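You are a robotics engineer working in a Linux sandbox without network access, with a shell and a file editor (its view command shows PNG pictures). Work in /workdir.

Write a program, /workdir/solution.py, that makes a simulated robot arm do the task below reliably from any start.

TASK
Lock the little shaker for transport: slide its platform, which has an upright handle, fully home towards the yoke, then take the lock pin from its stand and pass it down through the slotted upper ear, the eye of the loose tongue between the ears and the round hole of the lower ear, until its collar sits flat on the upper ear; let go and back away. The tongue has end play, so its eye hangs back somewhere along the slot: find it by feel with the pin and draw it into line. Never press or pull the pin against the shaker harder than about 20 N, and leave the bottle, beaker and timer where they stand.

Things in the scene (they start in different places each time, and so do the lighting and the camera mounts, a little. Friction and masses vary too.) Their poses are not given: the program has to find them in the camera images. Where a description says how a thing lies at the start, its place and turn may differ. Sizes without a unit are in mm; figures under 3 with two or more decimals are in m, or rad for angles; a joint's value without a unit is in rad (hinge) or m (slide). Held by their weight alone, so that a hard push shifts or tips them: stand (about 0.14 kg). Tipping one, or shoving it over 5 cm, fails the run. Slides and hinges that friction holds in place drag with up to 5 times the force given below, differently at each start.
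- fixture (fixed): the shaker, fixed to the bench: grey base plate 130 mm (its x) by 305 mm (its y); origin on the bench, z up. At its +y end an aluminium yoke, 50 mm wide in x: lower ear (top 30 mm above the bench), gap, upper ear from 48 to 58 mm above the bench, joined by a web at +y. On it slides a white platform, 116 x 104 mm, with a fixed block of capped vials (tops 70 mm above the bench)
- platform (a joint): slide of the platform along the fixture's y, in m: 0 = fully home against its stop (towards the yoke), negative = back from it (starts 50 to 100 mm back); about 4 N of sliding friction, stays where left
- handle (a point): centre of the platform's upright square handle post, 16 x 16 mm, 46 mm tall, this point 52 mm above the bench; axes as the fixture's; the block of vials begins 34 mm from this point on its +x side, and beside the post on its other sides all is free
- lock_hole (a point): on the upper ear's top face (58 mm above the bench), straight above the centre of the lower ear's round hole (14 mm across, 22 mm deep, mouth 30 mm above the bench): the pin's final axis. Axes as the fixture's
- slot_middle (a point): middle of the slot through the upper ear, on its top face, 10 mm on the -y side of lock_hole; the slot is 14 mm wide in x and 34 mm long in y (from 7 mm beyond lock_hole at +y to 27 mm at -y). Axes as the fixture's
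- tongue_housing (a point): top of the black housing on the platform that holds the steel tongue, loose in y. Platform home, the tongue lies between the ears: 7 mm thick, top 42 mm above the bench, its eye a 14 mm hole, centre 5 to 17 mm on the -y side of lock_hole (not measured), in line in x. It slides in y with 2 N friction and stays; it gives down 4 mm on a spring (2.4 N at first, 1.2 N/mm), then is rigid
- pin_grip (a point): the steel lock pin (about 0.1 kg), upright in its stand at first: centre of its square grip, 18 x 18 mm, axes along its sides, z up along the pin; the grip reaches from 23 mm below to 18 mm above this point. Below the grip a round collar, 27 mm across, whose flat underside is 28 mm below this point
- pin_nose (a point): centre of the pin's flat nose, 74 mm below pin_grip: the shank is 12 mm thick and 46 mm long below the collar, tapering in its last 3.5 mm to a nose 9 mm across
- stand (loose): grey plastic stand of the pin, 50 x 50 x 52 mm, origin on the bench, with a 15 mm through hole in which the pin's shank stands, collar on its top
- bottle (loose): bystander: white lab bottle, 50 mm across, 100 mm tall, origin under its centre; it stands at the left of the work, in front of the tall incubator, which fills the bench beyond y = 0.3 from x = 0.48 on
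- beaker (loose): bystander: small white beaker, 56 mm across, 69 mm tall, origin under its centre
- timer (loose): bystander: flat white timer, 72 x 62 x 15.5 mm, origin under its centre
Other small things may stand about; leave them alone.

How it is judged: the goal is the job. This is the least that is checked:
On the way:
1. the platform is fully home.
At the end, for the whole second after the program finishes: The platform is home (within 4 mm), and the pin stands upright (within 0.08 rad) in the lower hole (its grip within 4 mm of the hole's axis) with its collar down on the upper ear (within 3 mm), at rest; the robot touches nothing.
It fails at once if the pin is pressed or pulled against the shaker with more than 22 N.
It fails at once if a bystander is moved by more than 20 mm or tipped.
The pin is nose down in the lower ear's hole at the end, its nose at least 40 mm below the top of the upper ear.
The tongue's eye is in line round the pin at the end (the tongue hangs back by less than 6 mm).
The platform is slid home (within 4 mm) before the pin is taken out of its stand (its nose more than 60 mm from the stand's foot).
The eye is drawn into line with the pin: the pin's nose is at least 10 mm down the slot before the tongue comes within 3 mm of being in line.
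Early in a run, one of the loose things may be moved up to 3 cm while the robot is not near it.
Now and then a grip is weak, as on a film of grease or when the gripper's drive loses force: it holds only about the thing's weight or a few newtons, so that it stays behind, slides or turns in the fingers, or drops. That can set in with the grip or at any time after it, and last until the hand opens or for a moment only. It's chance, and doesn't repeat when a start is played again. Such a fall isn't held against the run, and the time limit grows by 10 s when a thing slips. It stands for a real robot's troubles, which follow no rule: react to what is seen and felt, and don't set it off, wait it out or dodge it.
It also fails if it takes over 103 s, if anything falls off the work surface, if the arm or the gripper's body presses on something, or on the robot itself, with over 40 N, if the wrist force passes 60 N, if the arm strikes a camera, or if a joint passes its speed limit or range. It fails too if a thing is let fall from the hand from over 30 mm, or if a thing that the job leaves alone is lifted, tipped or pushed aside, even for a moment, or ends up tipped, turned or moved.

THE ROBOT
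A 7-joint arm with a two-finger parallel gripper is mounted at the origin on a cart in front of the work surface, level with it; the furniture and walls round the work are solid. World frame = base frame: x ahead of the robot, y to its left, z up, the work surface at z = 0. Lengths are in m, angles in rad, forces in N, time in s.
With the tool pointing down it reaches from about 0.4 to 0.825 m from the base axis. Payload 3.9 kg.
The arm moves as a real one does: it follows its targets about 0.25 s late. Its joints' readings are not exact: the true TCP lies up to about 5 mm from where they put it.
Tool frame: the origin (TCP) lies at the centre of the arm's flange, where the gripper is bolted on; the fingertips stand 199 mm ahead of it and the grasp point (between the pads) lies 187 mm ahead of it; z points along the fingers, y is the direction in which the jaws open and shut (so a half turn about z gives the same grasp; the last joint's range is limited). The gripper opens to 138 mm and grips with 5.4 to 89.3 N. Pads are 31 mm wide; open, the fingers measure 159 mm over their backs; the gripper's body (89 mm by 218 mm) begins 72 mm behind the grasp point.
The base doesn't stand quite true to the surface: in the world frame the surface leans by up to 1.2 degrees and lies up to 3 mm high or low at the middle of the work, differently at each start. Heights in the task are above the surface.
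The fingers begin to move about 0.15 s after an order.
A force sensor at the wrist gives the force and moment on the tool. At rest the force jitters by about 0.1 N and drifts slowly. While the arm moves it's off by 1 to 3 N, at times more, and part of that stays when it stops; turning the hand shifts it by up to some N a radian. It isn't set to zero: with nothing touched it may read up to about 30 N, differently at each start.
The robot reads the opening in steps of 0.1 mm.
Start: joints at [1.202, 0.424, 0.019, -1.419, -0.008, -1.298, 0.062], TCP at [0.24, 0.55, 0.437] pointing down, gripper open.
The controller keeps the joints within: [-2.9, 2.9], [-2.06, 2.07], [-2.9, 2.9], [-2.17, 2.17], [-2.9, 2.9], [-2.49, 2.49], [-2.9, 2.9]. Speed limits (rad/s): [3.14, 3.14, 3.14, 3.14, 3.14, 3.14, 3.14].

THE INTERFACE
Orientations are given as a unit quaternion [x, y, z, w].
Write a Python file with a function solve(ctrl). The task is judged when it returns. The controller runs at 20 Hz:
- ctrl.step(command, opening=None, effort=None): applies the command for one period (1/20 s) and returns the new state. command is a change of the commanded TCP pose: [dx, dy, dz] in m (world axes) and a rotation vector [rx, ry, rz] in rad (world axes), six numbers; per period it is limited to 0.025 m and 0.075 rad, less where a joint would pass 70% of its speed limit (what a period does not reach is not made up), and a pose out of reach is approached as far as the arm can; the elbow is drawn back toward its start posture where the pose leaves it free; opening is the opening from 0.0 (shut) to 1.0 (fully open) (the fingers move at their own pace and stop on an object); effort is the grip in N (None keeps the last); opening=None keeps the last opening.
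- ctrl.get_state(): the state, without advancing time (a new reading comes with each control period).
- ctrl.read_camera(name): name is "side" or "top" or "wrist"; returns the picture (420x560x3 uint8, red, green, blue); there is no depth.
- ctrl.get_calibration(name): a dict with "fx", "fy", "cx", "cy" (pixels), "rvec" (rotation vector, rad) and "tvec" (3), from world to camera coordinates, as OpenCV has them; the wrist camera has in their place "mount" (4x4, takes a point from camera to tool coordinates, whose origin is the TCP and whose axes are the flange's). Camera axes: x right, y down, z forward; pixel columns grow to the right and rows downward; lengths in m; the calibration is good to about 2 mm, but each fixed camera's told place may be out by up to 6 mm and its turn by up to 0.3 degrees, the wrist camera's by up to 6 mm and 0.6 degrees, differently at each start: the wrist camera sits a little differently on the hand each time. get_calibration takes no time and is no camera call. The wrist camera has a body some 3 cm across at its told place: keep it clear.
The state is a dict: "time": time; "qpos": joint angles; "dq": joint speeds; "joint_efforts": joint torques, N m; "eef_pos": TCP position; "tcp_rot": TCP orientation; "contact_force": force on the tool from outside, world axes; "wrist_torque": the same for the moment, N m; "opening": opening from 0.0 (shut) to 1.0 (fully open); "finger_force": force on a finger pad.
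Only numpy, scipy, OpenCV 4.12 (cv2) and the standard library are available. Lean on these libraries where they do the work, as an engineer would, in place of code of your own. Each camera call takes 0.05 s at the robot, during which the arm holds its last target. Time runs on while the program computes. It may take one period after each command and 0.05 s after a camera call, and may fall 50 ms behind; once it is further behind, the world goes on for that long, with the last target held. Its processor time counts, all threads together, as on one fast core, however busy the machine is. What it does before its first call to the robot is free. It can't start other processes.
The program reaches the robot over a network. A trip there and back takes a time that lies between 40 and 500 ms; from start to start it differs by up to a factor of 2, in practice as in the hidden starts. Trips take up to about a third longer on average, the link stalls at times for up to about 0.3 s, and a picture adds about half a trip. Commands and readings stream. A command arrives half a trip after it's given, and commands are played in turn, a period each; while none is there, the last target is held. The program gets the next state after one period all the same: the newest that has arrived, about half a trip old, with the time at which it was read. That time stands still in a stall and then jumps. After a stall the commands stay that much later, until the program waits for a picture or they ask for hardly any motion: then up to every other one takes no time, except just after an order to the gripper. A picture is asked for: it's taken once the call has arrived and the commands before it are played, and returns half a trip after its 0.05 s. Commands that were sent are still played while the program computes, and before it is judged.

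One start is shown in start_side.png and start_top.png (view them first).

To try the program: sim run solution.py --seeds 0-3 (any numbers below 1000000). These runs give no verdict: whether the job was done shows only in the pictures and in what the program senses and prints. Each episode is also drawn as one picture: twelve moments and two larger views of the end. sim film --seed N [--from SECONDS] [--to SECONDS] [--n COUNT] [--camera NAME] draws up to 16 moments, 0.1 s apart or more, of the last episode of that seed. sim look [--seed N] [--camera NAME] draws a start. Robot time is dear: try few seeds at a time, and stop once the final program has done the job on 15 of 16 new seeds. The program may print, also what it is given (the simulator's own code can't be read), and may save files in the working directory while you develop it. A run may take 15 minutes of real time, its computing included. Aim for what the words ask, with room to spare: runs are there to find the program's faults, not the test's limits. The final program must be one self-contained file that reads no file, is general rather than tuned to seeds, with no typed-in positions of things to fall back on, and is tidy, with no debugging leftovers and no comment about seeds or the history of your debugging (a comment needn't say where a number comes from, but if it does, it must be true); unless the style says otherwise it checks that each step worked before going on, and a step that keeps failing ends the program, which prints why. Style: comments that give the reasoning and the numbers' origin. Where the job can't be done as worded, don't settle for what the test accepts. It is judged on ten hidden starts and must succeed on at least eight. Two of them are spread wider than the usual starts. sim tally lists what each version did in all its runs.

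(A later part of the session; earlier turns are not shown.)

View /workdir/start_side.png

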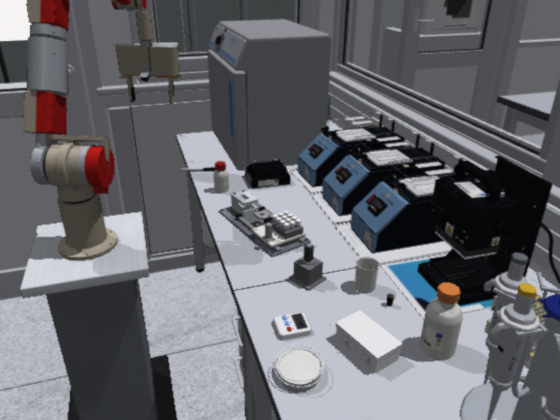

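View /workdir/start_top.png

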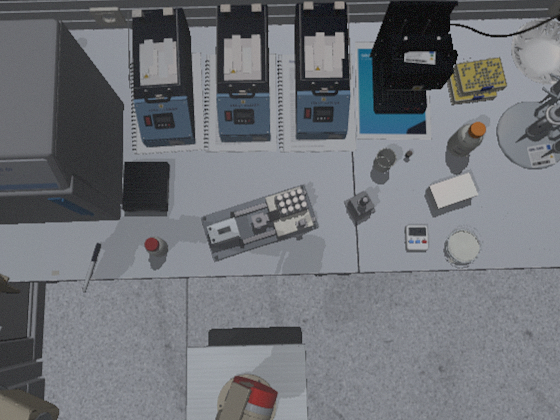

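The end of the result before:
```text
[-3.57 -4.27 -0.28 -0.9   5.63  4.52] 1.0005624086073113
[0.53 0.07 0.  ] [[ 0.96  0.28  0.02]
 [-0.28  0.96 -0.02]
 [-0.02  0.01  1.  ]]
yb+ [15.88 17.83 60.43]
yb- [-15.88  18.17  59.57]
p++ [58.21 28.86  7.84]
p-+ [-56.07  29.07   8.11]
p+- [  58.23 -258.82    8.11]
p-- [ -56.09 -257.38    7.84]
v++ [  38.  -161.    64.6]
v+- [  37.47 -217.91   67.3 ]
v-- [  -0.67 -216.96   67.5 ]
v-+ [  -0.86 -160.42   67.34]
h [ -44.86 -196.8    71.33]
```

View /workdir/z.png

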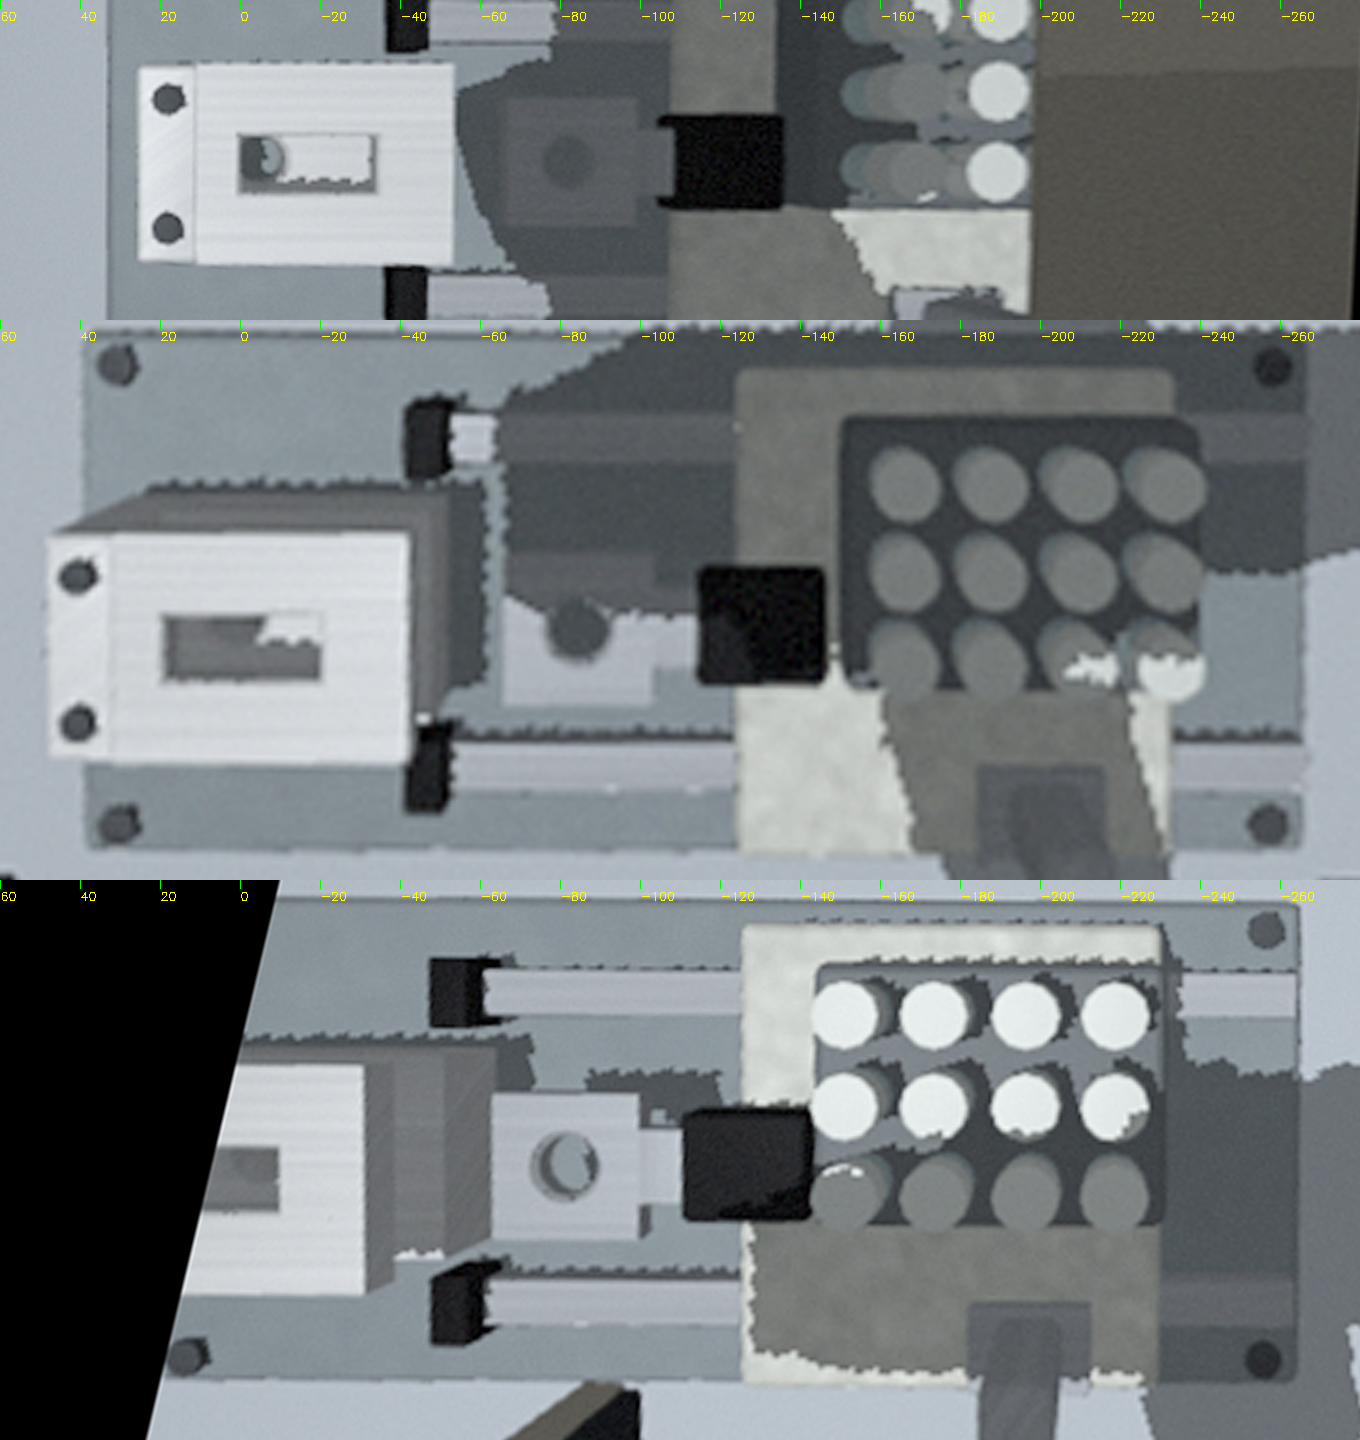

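```bash
cd /workdir; cat > vis.py <<'E'
import cv2
import numpy as np
from scipy.ndimage import map_coordinates
from scipy.optimize import least_squares
from scipy.spatial.transform import Rotation

MM = 1e-3


def pose(xyz=(0, 0, 0), rotvec=(0, 0, 0)):
    """4x4 transform from a translation and a rotation vector."""
    T = np.eye(4)
    T[:3, :3] = cv2.Rodrigues(np.array(rotvec, float))[0]
    T[:3, 3] = xyz
    return T


def shift(x=0.0, y=0.0, z=0.0, yaw=0.0):
    return pose((x, y, z), (0, 0, yaw))


def apply(T, points):
    return points @ T[:3, :3].T + T[:3, 3]


def rotvec_of(T):
    return Rotation.from_matrix(T[:3, :3]).as_rotvec()


def yaw_of(T):
    return np.arctan2(T[1, 0], T[0, 0])


inv = np.linalg.inv
BRIGHT, DARK = 1, -1


def line(a, b, bright_side, step=3.0):
    a, b = np.array(a, float), np.array(b, float)
    length = np.linalg.norm(b - a)
    count = max(2, round(length / step))
    points = a + np.outer((np.arange(count) + 0.5) / count, b - a)
    return np.c_[points * MM, np.tile(np.r_[(b - a) / length, bright_side], (count, 1))]


def rectangle(x0, x1, y0, y1, z, inside, step=3.0, corner=1.0):
    c = corner
    return np.vstack([line((x0, y0 + c, z), (x0, y1 - c, z), (inside, 0, 0), step),
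                      line((x1, y0 + c, z), (x1, y1 - c, z), (-inside, 0, 0), step),
                      line((x0 + c, y0, z), (x1 - c, y0, z), (0, inside, 0), step),
                      line((x0 + c, y1, z), (x1 - c, y1, z), (0, -inside, 0), step)])


def circle(x, y, z, radius, inside, count=16):
    angle = np.arange(count) * 2 * np.pi / count
    out = np.c_[np.cos(angle), np.sin(angle), np.zeros(count)]
    return np.c_[((x, y, z) + radius * out) * MM, np.cross((0, 0, 1), out), -inside * out]


class Shape:
    def __init__(self, edges, boxes=()):
        edges = np.vstack(edges)
        self.points, self.along, self.bright = edges[:, :3], edges[:, 3:6], edges[:, 6:]
        self.boxes = np.array(boxes, float).reshape(-1, 3, 2) * MM

    def hides(self, eye, points):
        """Which points have one of the boxes between them and the eye (slab test)."""
        ray = (points - eye)[:, None, :, None] + 1e-12
        t = (self.boxes - eye[:, None]) / ray
        enter, leave = t.min(3).max(2), t.max(3).min(2)
        return ((enter < leave) & (leave > 0) & (enter < 0.99)).any(1)


class View:
    def __init__(self, image, calib, tool=None, opening=0.0):
        self.grey = cv2.GaussianBlur(image.astype(np.float32).mean(2), (0, 0), 0.6)
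        self.focal = np.array([calib["fx"], calib["fy"]])
        self.centre = np.array([calib["cx"], calib["cy"]])
        self.tool, self.opening = tool, opening
        if tool is None:
            self.told = inv(pose(calib["tvec"], calib["rvec"]))
        else:
            self.told = tool @ calib["mount"]

    def pixels(self, points):
        return points[..., :2] / points[..., 2:] * self.focal + self.centre


def find_edges(view, shape, to_camera, reach, keep=None):
    cam = apply(to_camera, shape.points)
    at = view.pixels(cam)
    along = view.pixels(cam + shape.along @ to_camera[:3, :3].T * 1e-4) - at
    bright = view.pixels(cam + shape.bright @ to_camera[:3, :3].T * 1e-4) - at
    along /= np.linalg.norm(along, axis=1, keepdims=True)
    normal = along[:, ::-1] * (1, -1)
    normal *= np.sign((normal * bright).sum(1, keepdims=True))
    size = np.array(view.grey.shape[::-1])
    seen = ((at > 3) & (at < size - 4)).all(1) & ~shape.hides(inv(to_camera)[:3, 3], shape.points)
    if keep is not None:
        seen &= keep
    index = np.flatnonzero(seen)
    at, along, normal = at[index], along[index], normal[index]
    offsets = np.arange(-reach - 1, reach + 1.01, 0.25)
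    grid = at[:, None, None] + offsets[:, None, None] * normal[:, None, None] + np.array([-1, 0, 1])[:, None] * along[:, None, None]
    profile = map_coordinates(view.grey, (grid[..., 1], grid[..., 0]), order=1, mode="nearest").mean(2)
    slope = profile[:, 6:] - profile[:, :-6]
    contrast = slope / (profile[:, 6:] + profile[:, :-6] + 20) * 2
    offsets = offsets[4:-4]
    before, mid, after = slope[:, :-2], slope[:, 1:-1], slope[:, 2:]
    peak = (mid >= before) & (mid > after) & (contrast[:, 1:-1] > 0.05) & (mid > 3)
    merit = peak * np.minimum(contrast[:, 1:-1], 0.25) * np.exp(-0.5 * (offsets / reach) ** 2)
    best = merit.argmax(1)
    found = np.flatnonzero(merit.max(1) > 0)
    a, b, c = (s[found, best[found]] for s in (before, mid, after))
    offset = offsets[best[found]] + 0.25 * 0.5 * (a - c) / (a - 2 * b + c)
    return index[found], at[found] + offset[:, None] * normal[found], normal[found], len(index)
E
cat > cal.py <<'E'
from vis import *
import pickle,sys
np.set_printoptions(precision=2,suppress=True,linewidth=200)
log,sh=pickle.load(open('d/probe0.pkl','rb'));dm,O,A=pickle.load(open('d/ba0.pkl','rb'))
def tool(s): return pose(s['eef_pos'],Rotation.from_quat(s['tcp_rot']).as_rotvec())
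V={i:View(sh[i][1],sh[i][3],tool(sh[i][2]),sh[i][2]['opening']*.138) for i in range(2,15)}
G=dict(by=25,bx=16,bz=60,br=4,y0=-46,y1=33,pz=6,py1=46,pbx=57,pby1=36,pby0=-251,pbz=8,pbr=4.2,fy=-118,fz=24,vx=0,vy=-153.5,vp=19,vq=19,vr=7,vz=68,hx=-44,hy=-190,hz=73,
 dz=19,dr=7,gz=18,gw=9,cz=-23,cr=13.5,sw=25,fw=31,fl=4,syaw=0,sx=0,sy=0,foc=0)
def fixture(g): return Shape([rectangle(-25,25,g['y0'],g['y1'],58,BRIGHT),rectangle(-7,7,-27,7,58,DARK,2),rectangle(-65,65,g['py1']-305,g['py1'],g['pz'],DARK,8,4)]+[circle(s*g['bx'],g['by'],g['bz'],g['br'],DARK) for s in(1,-1)]+[circle(s*g['pbx'],y,g['pbz'],g['pbr'],DARK) for s in(1,-1) for y in (g['pby0'],g['pby1'])]
 +[rectangle(-58,58,g['fy']-104,g['fy'],g['fz'],BRIGHT,5,3),rectangle(g['hx']-8,g['hx']+8,g['hy']-8,g['hy']+8,g['hz'],BRIGHT,2,2)]+[circle(g['vx']+i*g['vp'],g['vy']-j*g['vq'],g['vz'],g['vr'],BRIGHT,12) for i in range(3) for j in range(4)],
 [(-25,25,-46,33,0,57),(-10,48,-221,-143,20,60),(-58,58,-222,-118,0,22),(-12,12,-131,-104,20,48),(-52,-36,-198,-182,20,70)])
def pin(g):
    st=np.vstack([rectangle(-g['sw'],g['sw'],-g['sw'],g['sw'],-28,DARK),rectangle(-g['fw'],g['fw'],-g['fw'],g['fw'],-80+g['fl'],DARK,3,3)]);T=shift(g['sx']*MM,g['sy']*MM,0,g['syaw']*.01)
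    st=np.c_[apply(T,st[:,:3]),st[:,3:6]@T[:3,:3].T,st[:,6:]@T[:3,:3].T]
    return Shape([circle(0,0,g['dz'],g['dr'],BRIGHT,24),rectangle(-g['gw'],g['gw'],-g['gw'],g['gw'],g['gz'],DARK,1.5,2.5),circle(0,0,g['cz'],g['cr'],BRIGHT,32),rectangle(-g['gw'],g['gw'],-g['gw'],g['gw'],g['cz'],DARK,1.5,2.5),st],[(-9,9,-9,9,-23,17),(-24,24,-24,24,-80,-29)])
F0=np.eye(4);F0[:3,:3]=A;F0[:3,3]=O;F0=F0@shift(0,-.007,0.001)
# pin top by two rays
def ray(i,u): T=V[i].told@pose(dm[:3],dm[3:]);d=T[:3,:3]@np.r_[(np.array(u)-V[i].centre)/V[i].focal,1];return T[:3,3],d/np.linalg.norm(d)
rs=[ray(13,(270+339/4-.5,10+195/4-.5)),ray(12,(210+243/4-.5,170+290/4-.5)),ray(2,(430+467/4-.5,203/4-.5))]
top=np.linalg.solve(sum(np.eye(3)-np.outer(d,d) for o,d in rs),sum((np.eye(3)-np.outer(d,d))@o for o,d in rs));print(top*1e3)
P0=F0.copy();P0[:3,3]=top-[0,0,.019];P0=P0@shift(yaw=-0.02);G['syaw']=26
keys=list(G);g0=np.array([G[k] for k in keys],float);n=len(keys)
def parts(x):
    g=dict(zip(keys,g0+x[18:18+n]));m=pose(x[:3]*MM,x[3:6]*MM);f=fixture(g);p=pin(g);e=x[18+n:].reshape(-1,6)*MM
    for v,i in zip(V.values(),V): v.focal=np.ones(2)*sh[2][3]['fx']*(1+g['foc']*1e-3)
    C={i:inv(V[i].told@m@pose(e[i-2,:3],e[i-2,3:])) for i in V}
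    return [(i,f,C[i]@F0@pose(x[6:9]*MM,x[9:12]*MM)) for i in (2,3,4,5,6,7,8,13)]+[(i,p,C[i]@P0@pose(x[12:15]*MM,x[15:18]*MM)) for i in (2,9,10,11,12,13)]
x=np.r_[dm*1e3,np.zeros(12+n+6*13)];sig=np.r_[[4]*3,[8]*3,[10]*3,[30]*3,[10]*3,[8,8,200],[3]*n,[.3,.3,.3,.7,.7,.7]*13]
sig[18+keys.index('syaw')]=20;sig[18+keys.index('gz')]=.01;sig[-78-1]=10
for reach in (4,3,2,1.5):
    M=[find_edges(V[i],s,T,reach) for i,s,T in parts(x)]
    def res(x): return np.concatenate([((V[i].pixels(apply(T,s.points[m[0]]))-m[1])*m[2]).sum(1)/.5 for (i,s,T),m in zip(parts(x),M)]+[x/sig])
    N=len(x)
    def loss(z):
        r=np.array([np.log1p(z),1/(1+z),-1/(1+z)**2]);r[:,-N:]=[z[-N:],np.ones(N),np.zeros(N)];r[2]=0;return r
    o=least_squares(res,x,loss=loss,x_scale=sig,max_nfev=8);x=o.x;print(np.median(abs(o.fun))*.5)
print(x[:18]);print({k:round(float(v),2) for k,v in zip(keys,g0+x[18:18+n])});print(x[18+n:].reshape(-1,6))
pickle.dump(x[:6]*MM,open('d/dm0.pkl','wb'))
I=[]
for (i,s,T),m in zip(parts(x),M):
    u=V[i].pixels(apply(T,s.points));c=u[m[0]].mean(0);w=140 if len(u)>400 else 60;k=260/w
    A_=np.array([[k,0,260-k*c[0]],[0,k,260-k*c[1]]]);im=cv2.convertScaleAbs(cv2.warpAffine(sh[i][1][:,:,::-1].copy(),A_,(520,520),flags=cv2.INTER_CUBIC),alpha=1.5)
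    for j,p in enumerate(u): cv2.circle(im,tuple(np.round(A_@np.r_[p,1]).astype(int)),1,(0,255,0) if j in m[0] else (0,0,255),-1)
    I.append(im)
I=[I[k] for k in (0,1,3,5,6,8,9,12,13)]
cv2.imwrite('z.png',cv2.vconcat([cv2.hconcat(I[k:k+3]) for k in (0,3,6)]))
a=sh[9][1];b=sh[13][1]
cv2.imwrite('z2.png',cv2.resize(cv2.convertScaleAbs(cv2.hconcat([a[240:360,70:170],a[240:360,360:460],b[240:360,210:310]])[:,:,::-1],alpha=2.2),None,fx=5,fy=5,interpolation=cv2.INTER_CUBIC))
E
time python3 cal.py
```

View /workdir/z.png

View /workdir/z2.png

```text
[ 574.77 -331.54   98.76]
Traceback (most recent call last):
  File "/workdir/cal.py", line 36, in <module>
    o=least_squares(res,x,loss=loss,x_scale=sig,max_nfev=8);x=o.x;print(np.median(abs(o.fun))*.5)
  File "/workdir/cal.py", line 32, in res
    def res(x): return np.concatenate([((V[i].pixels(apply(T,s.points[m[0]]))-m[1])*m[2]).sum(1)/.5 for (i,s,T),m in zip(parts(x),M)]+[x/sig])
                                                             ~~~~~~~~^^^^^^
IndexError: index 578 is out of bounds for axis 0 with size 578

real	0m1.973s
user	0m2.746s
sys	0m0.182s
```

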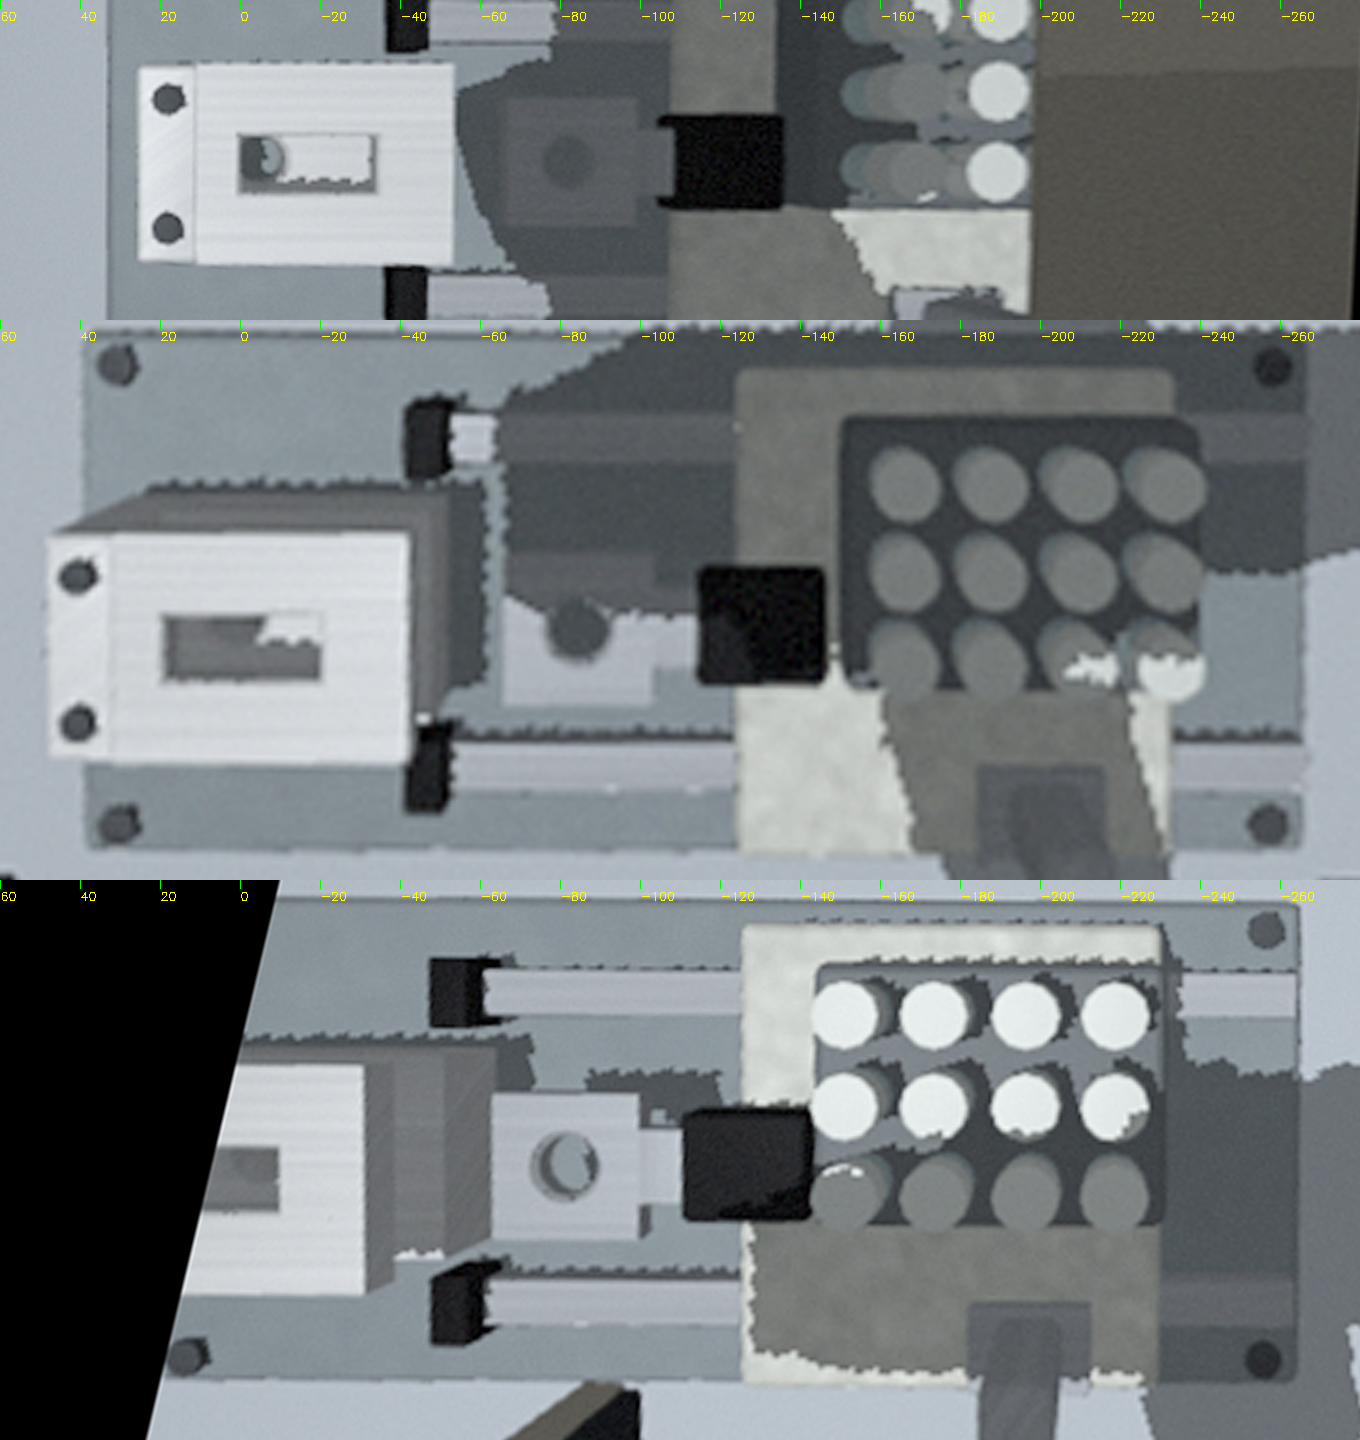

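```text
The path /workdir/z2.png does not exist. Please provide a valid path.
```

```bash
cd /workdir; python3 - <<'E'
s=open('cal.py').read()
s=s.replace("G=dict(by","""import vis
CN=[];CI=[0]
def _line(a,b,bs,step=3.):
    a,b=np.array(a,float),np.array(b,float);L=np.linalg.norm(b-a)
    if CI[0]>=len(CN): CN.append(max(2,round(L/step)))
    c=CN[CI[0]];CI[0]+=1
    return np.c_[(a+np.outer((np.arange(c)+.5)/c,b-a))*MM,np.tile(np.r_[(b-a)/L,bs],(c,1))]
vis.line=_line
G=dict(by""").replace("def parts(x):\n","def parts(x):\n    CI[0]=0\n")
open('cal.py','w').write(s)
E
time python3 cal.py
```

View /workdir/z.png

View /workdir/z2.png

```text
[ 574.77 -331.54   98.76]
0.2181834150147302
0.1966978993937506
0.1897193258219548
0.17847925600915415
[ -4.24  -1.49  -2.61   4.78   9.35   4.74   1.12  -0.64   2.36   4.3  -18.82  -1.83  -1.84   0.74   1.84   3.35 -17.92  43.96]
{'by': 24.86, 'bx': 15.95, 'bz': 59.72, 'br': 3.91, 'y0': -45.9, 'y1': 31.97, 'pz': 5.18, 'py1': 44.96, 'pbx': 56.91, 'pby1': 34.56, 'pby0': -249.75, 'pbz': 9.46, 'pbr': 5.07, 'fy': -116.62, 'fz': 23.72, 'vx': -0.83, 'vy': -152.71, 'vp': 18.92, 'vq': 18.7, 'vr': 6.92, 'vz': 69.91, 'hx': -46.01, 'hy': -189.32, 'hz': 74.28, 'dz': 20.3, 'dr': 6.27, 'gz': 18.0, 'gw': 8.69, 'cz': -21.08, 'cr': 13.28, 'sw': 25.09, 'fw': 33.13, 'fl': 3.26, 'syaw': 20.18, 'sx': -0.08, 'sy': 0.04, 'foc': 5.26}
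[[-0.13  0.13  1.08 -1.42  0.49 -0.07]
 [ 0.35 -0.1  -0.75  0.21  0.32 -0.29]
 [ 0.83 -0.12 -0.14  0.93  1.19 -0.15]
 [-1.25 -0.04 -0.13 -0.13 -0.71 -2.05]
 [ 0.45 -0.07  0.37  0.24  0.74  0.61]
 [ 0.69  0.09 -0.13 -0.22  0.27  0.13]
 [ 0.11 -0.19 -0.42 -0.07 -0.19  1.24]
 [-0.27 -0.02 -0.15  0.49 -0.61  0.02]
 [-0.05 -0.06  0.03  0.53  0.17  0.07]
 [-0.58 -0.08 -0.06  0.43 -0.71  0.21]
 [ 0.45 -0.09 -0.09  0.07  0.68 -0.03]
 [-0.63  0.55  0.38 -1.02 -1.56  0.34]
 [ 0.    0.    0.    0.    0.    0.  ]]

real	0m24.371s
user	0m43.798s
sys	0m0.359s
```

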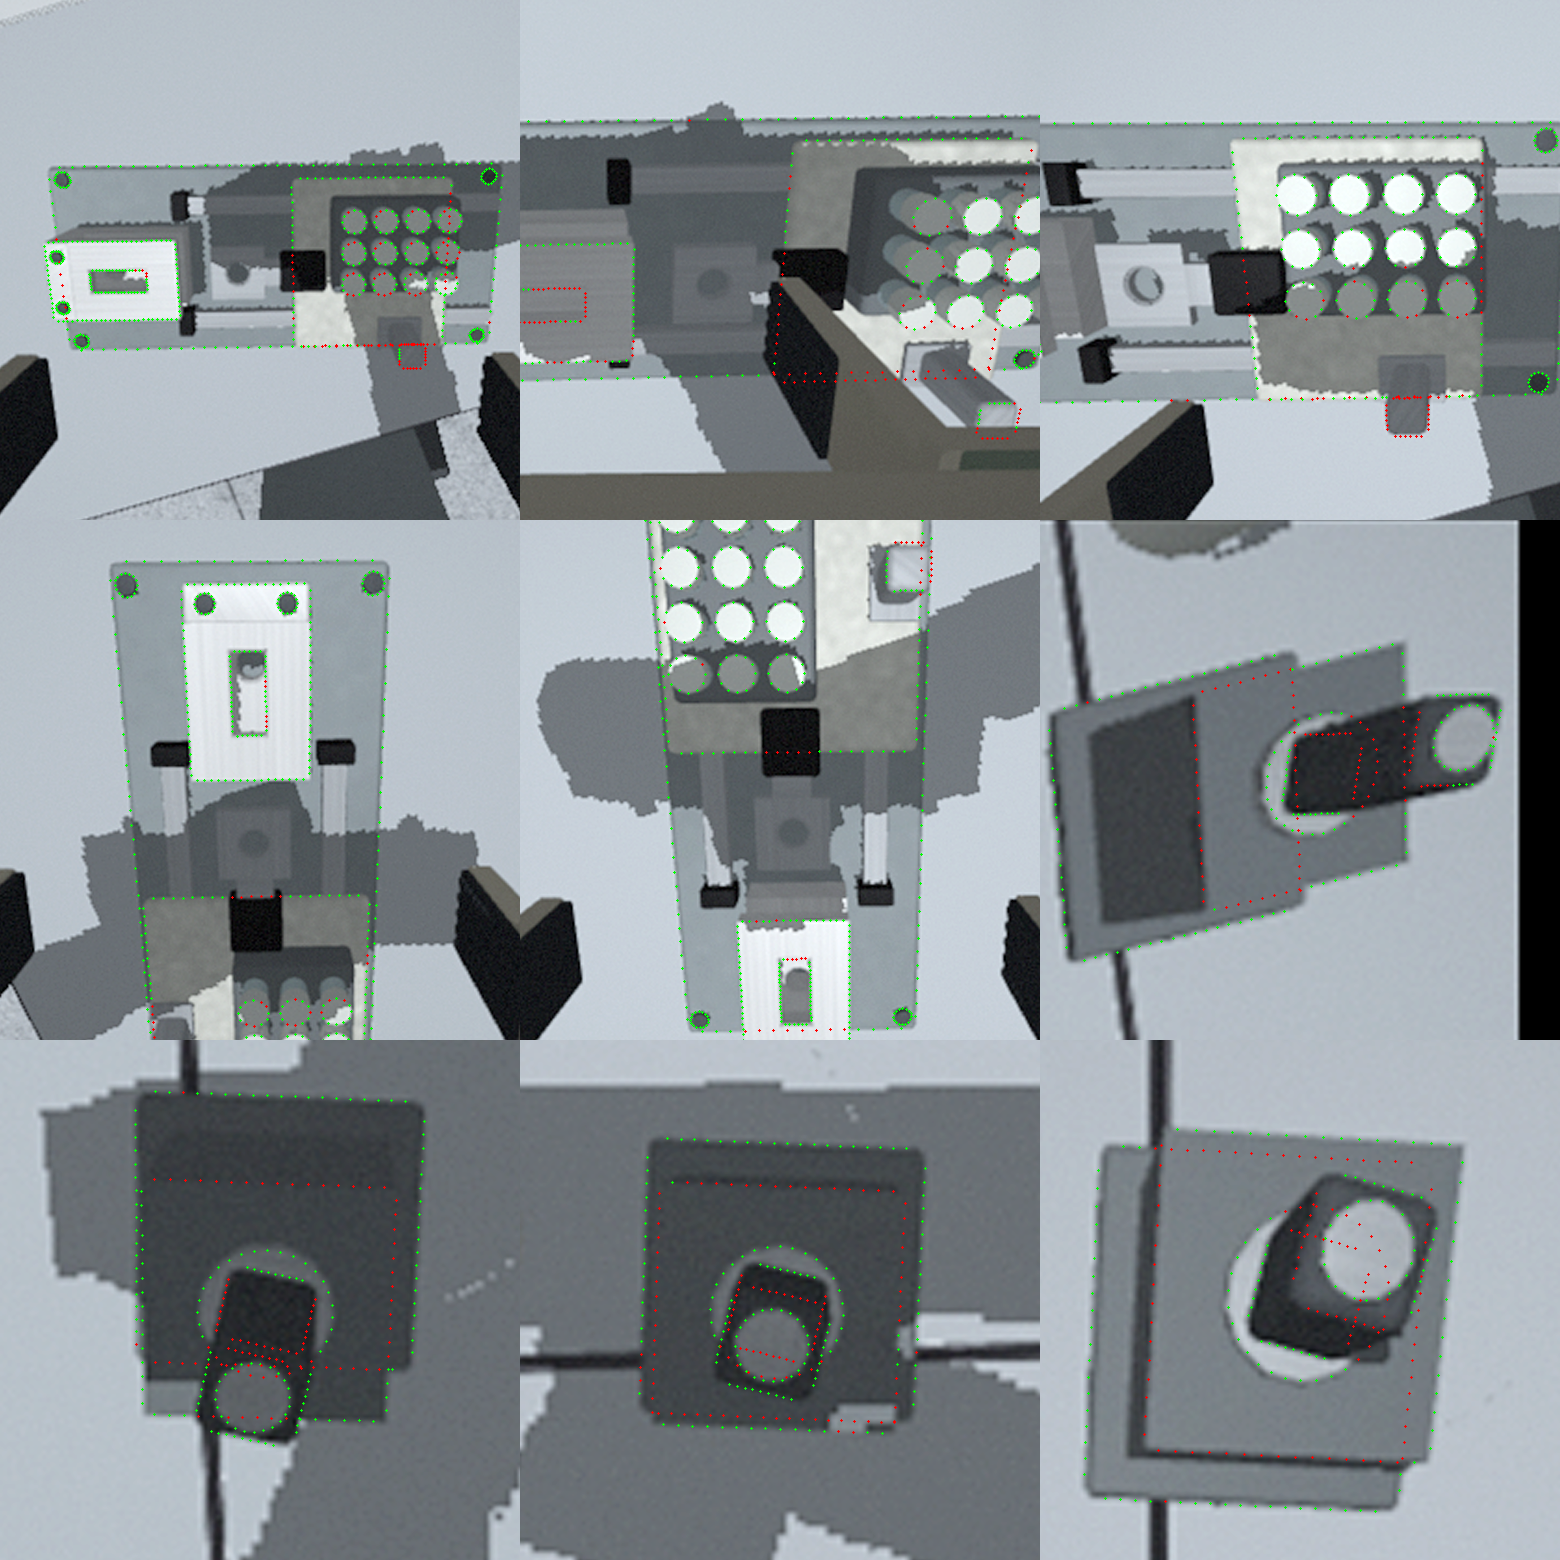

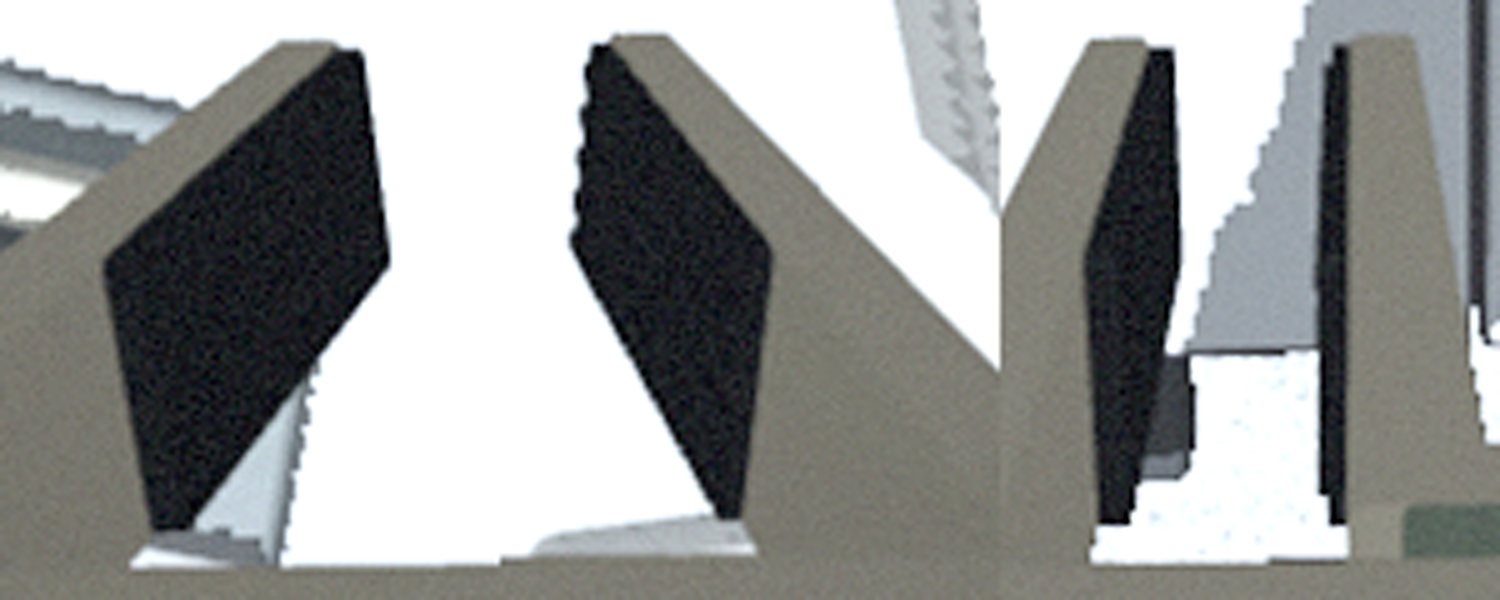

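```bash
cd /workdir; python3 - <<'E'
s=open('cal.py').read()
s=s.replace("foc=0)","k1=0,cx=0,cy=0,foc=0,gb=-23)").replace("g['gw'],g['cz'],DARK","g['gw'],g['gb'],DARK")
s=s.replace("keys=list(G)","""K1=[0,np.zeros(2)]
def pix(self,p):
    n=p[...,:2]/p[...,2:];return n*(1+K1[0]*(n*n).sum(-1,keepdims=True))*self.focal+self.centre+K1[1]
View.pixels=pix
keys=list(G)""").replace("    C={i:","    K1[0]=g['k1']*.01;K1[1]=np.array([g['cx'],g['cy']])\n    C={i:").replace("sig[-78-1]=10","sig[18+keys.index('foc')]=10").replace("keys.index('gz')","keys.index('cz')")
s+='''
C=sh[9][3]['mount']@pose(x[:3]*MM,x[3:6]*MM)
def bp(i,u,y):
    u=np.array(u);f=lambda q:V[i].pixels(apply(inv(C),np.array([q[0],y,q[1]])*MM))-u
    return least_squares(f,[0,190.]).x
for nm,pts,o,y in (('L',[(363,50),(390,265),(192,528),(105,263),(150,528)],70,-69),('R',[(590,45),(572,243),(715,518),(772,252),(743,518)],260,69)):
    print(nm,[bp(9,(o+p[0]/5-.5,240+p[1]/5-.5),y) for p in pts])
print([bp(9,(70+p[0]/5-.5,240+p[1]/5-.5),-72) for p in [(335,48),(105,263)]],[bp(9,(260+p[0]/5-.5,240+p[1]/5-.5),72) for p in [(612,43),(772,252)]])
print(sh[13][2]['opening']*138,[bp(13,(10+p[0]/5-.5,240+p[1]/5-.5),-sh[13][2]['opening']*69) for p in [(1172,48),(1181,265),(1086,258)]])
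'''
open('cal.py','w').write(s)
E
OMP_NUM_THREADS=1 python3 cal.py
```

```text
[ 574.77 -331.54   98.76]
0.21111720860633837
0.18546824728452935
0.17301901718263
0.16299535292655085
[ -4.03  -1.19  -3.48   3.28  11.21   4.86   1.11  -0.7    2.38   3.43 -18.82  -1.6   -1.85   0.8    2.91   3.81 -18.59  44.7 ]
{'by': 24.85, 'bx': 15.94, 'bz': 59.77, 'br': 3.92, 'y0': -45.92, 'y1': 31.96, 'pz': 5.05, 'py1': 45.01, 'pbx': 56.89, 'pby1': 34.59, 'pby0': -249.62, 'pbz': 9.42, 'pbr': 5.07, 'fy': -116.6, 'fz': 23.6, 'vx': -0.82, 'vy': -152.77, 'vp': 18.91, 'vq': 18.68, 'vr': 6.92, 'vz': 69.98, 'hx': -46.09, 'hy': -189.45, 'hz': 74.07, 'dz': 19.64, 'dr': 6.27, 'gz': 16.55, 'gw': 8.86, 'cz': -23.0, 'cr': 13.22, 'sw': 24.9, 'fw': 33.12, 'fl': 2.38, 'syaw': 20.12, 'sx': -0.12, 'sy': 0.05, 'k1': 0.17, 'cx': 0.93, 'cy': 0.79, 'foc': 7.26, 'gb': -20.49}
[[-0.06  0.16  0.91 -1.49  0.71 -0.22]
 [ 0.4  -0.15 -0.47  0.27  0.29 -0.34]
 [ 0.79 -0.19 -0.02  0.92  1.13  0.08]
 [-1.16 -0.05 -0.21 -0.04 -0.94 -1.91]
 [ 0.46 -0.07  0.26  0.26  0.35  1.17]
 [ 0.68  0.09 -0.08 -0.21  0.54 -0.2 ]
 [ 0.09 -0.24 -0.43  0.17  0.03  0.71]
 [-0.3  -0.03 -0.14  0.37 -0.59  0.05]
 [-0.13  0.03 -0.09  0.72  0.14  0.06]
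 [-0.54 -0.03  0.07  0.14 -0.67  0.21]
 [ 0.44 -0.09 -0.06 -0.12  0.83 -0.04]
 [-0.69  0.56  0.25 -0.97 -1.73  0.46]
 [ 0.    0.    0.    0.    0.    0.  ]]
L [array([ 13.81, 195.34]), array([-14.1 , 194.93]), array([-14.64, 147.78]), array([ 16.12, 142.47]), array([ -9.97, 141.85])]
R [array([ 13.61, 195.09]), array([-12.66, 195.63]), array([-14.42, 146.97]), array([ 16.31, 141.92]), array([ -9.98, 141.27])]
[array([ 14.27, 194.87]), array([ 13.53, 147.07])] [array([ 13.34, 196.35]), array([ 12.62, 148.43])]
17.994766681203657 [array([ 15.55, 190.72]), array([-12.51, 191.23]), array([ 22.57, 131.01])]
```

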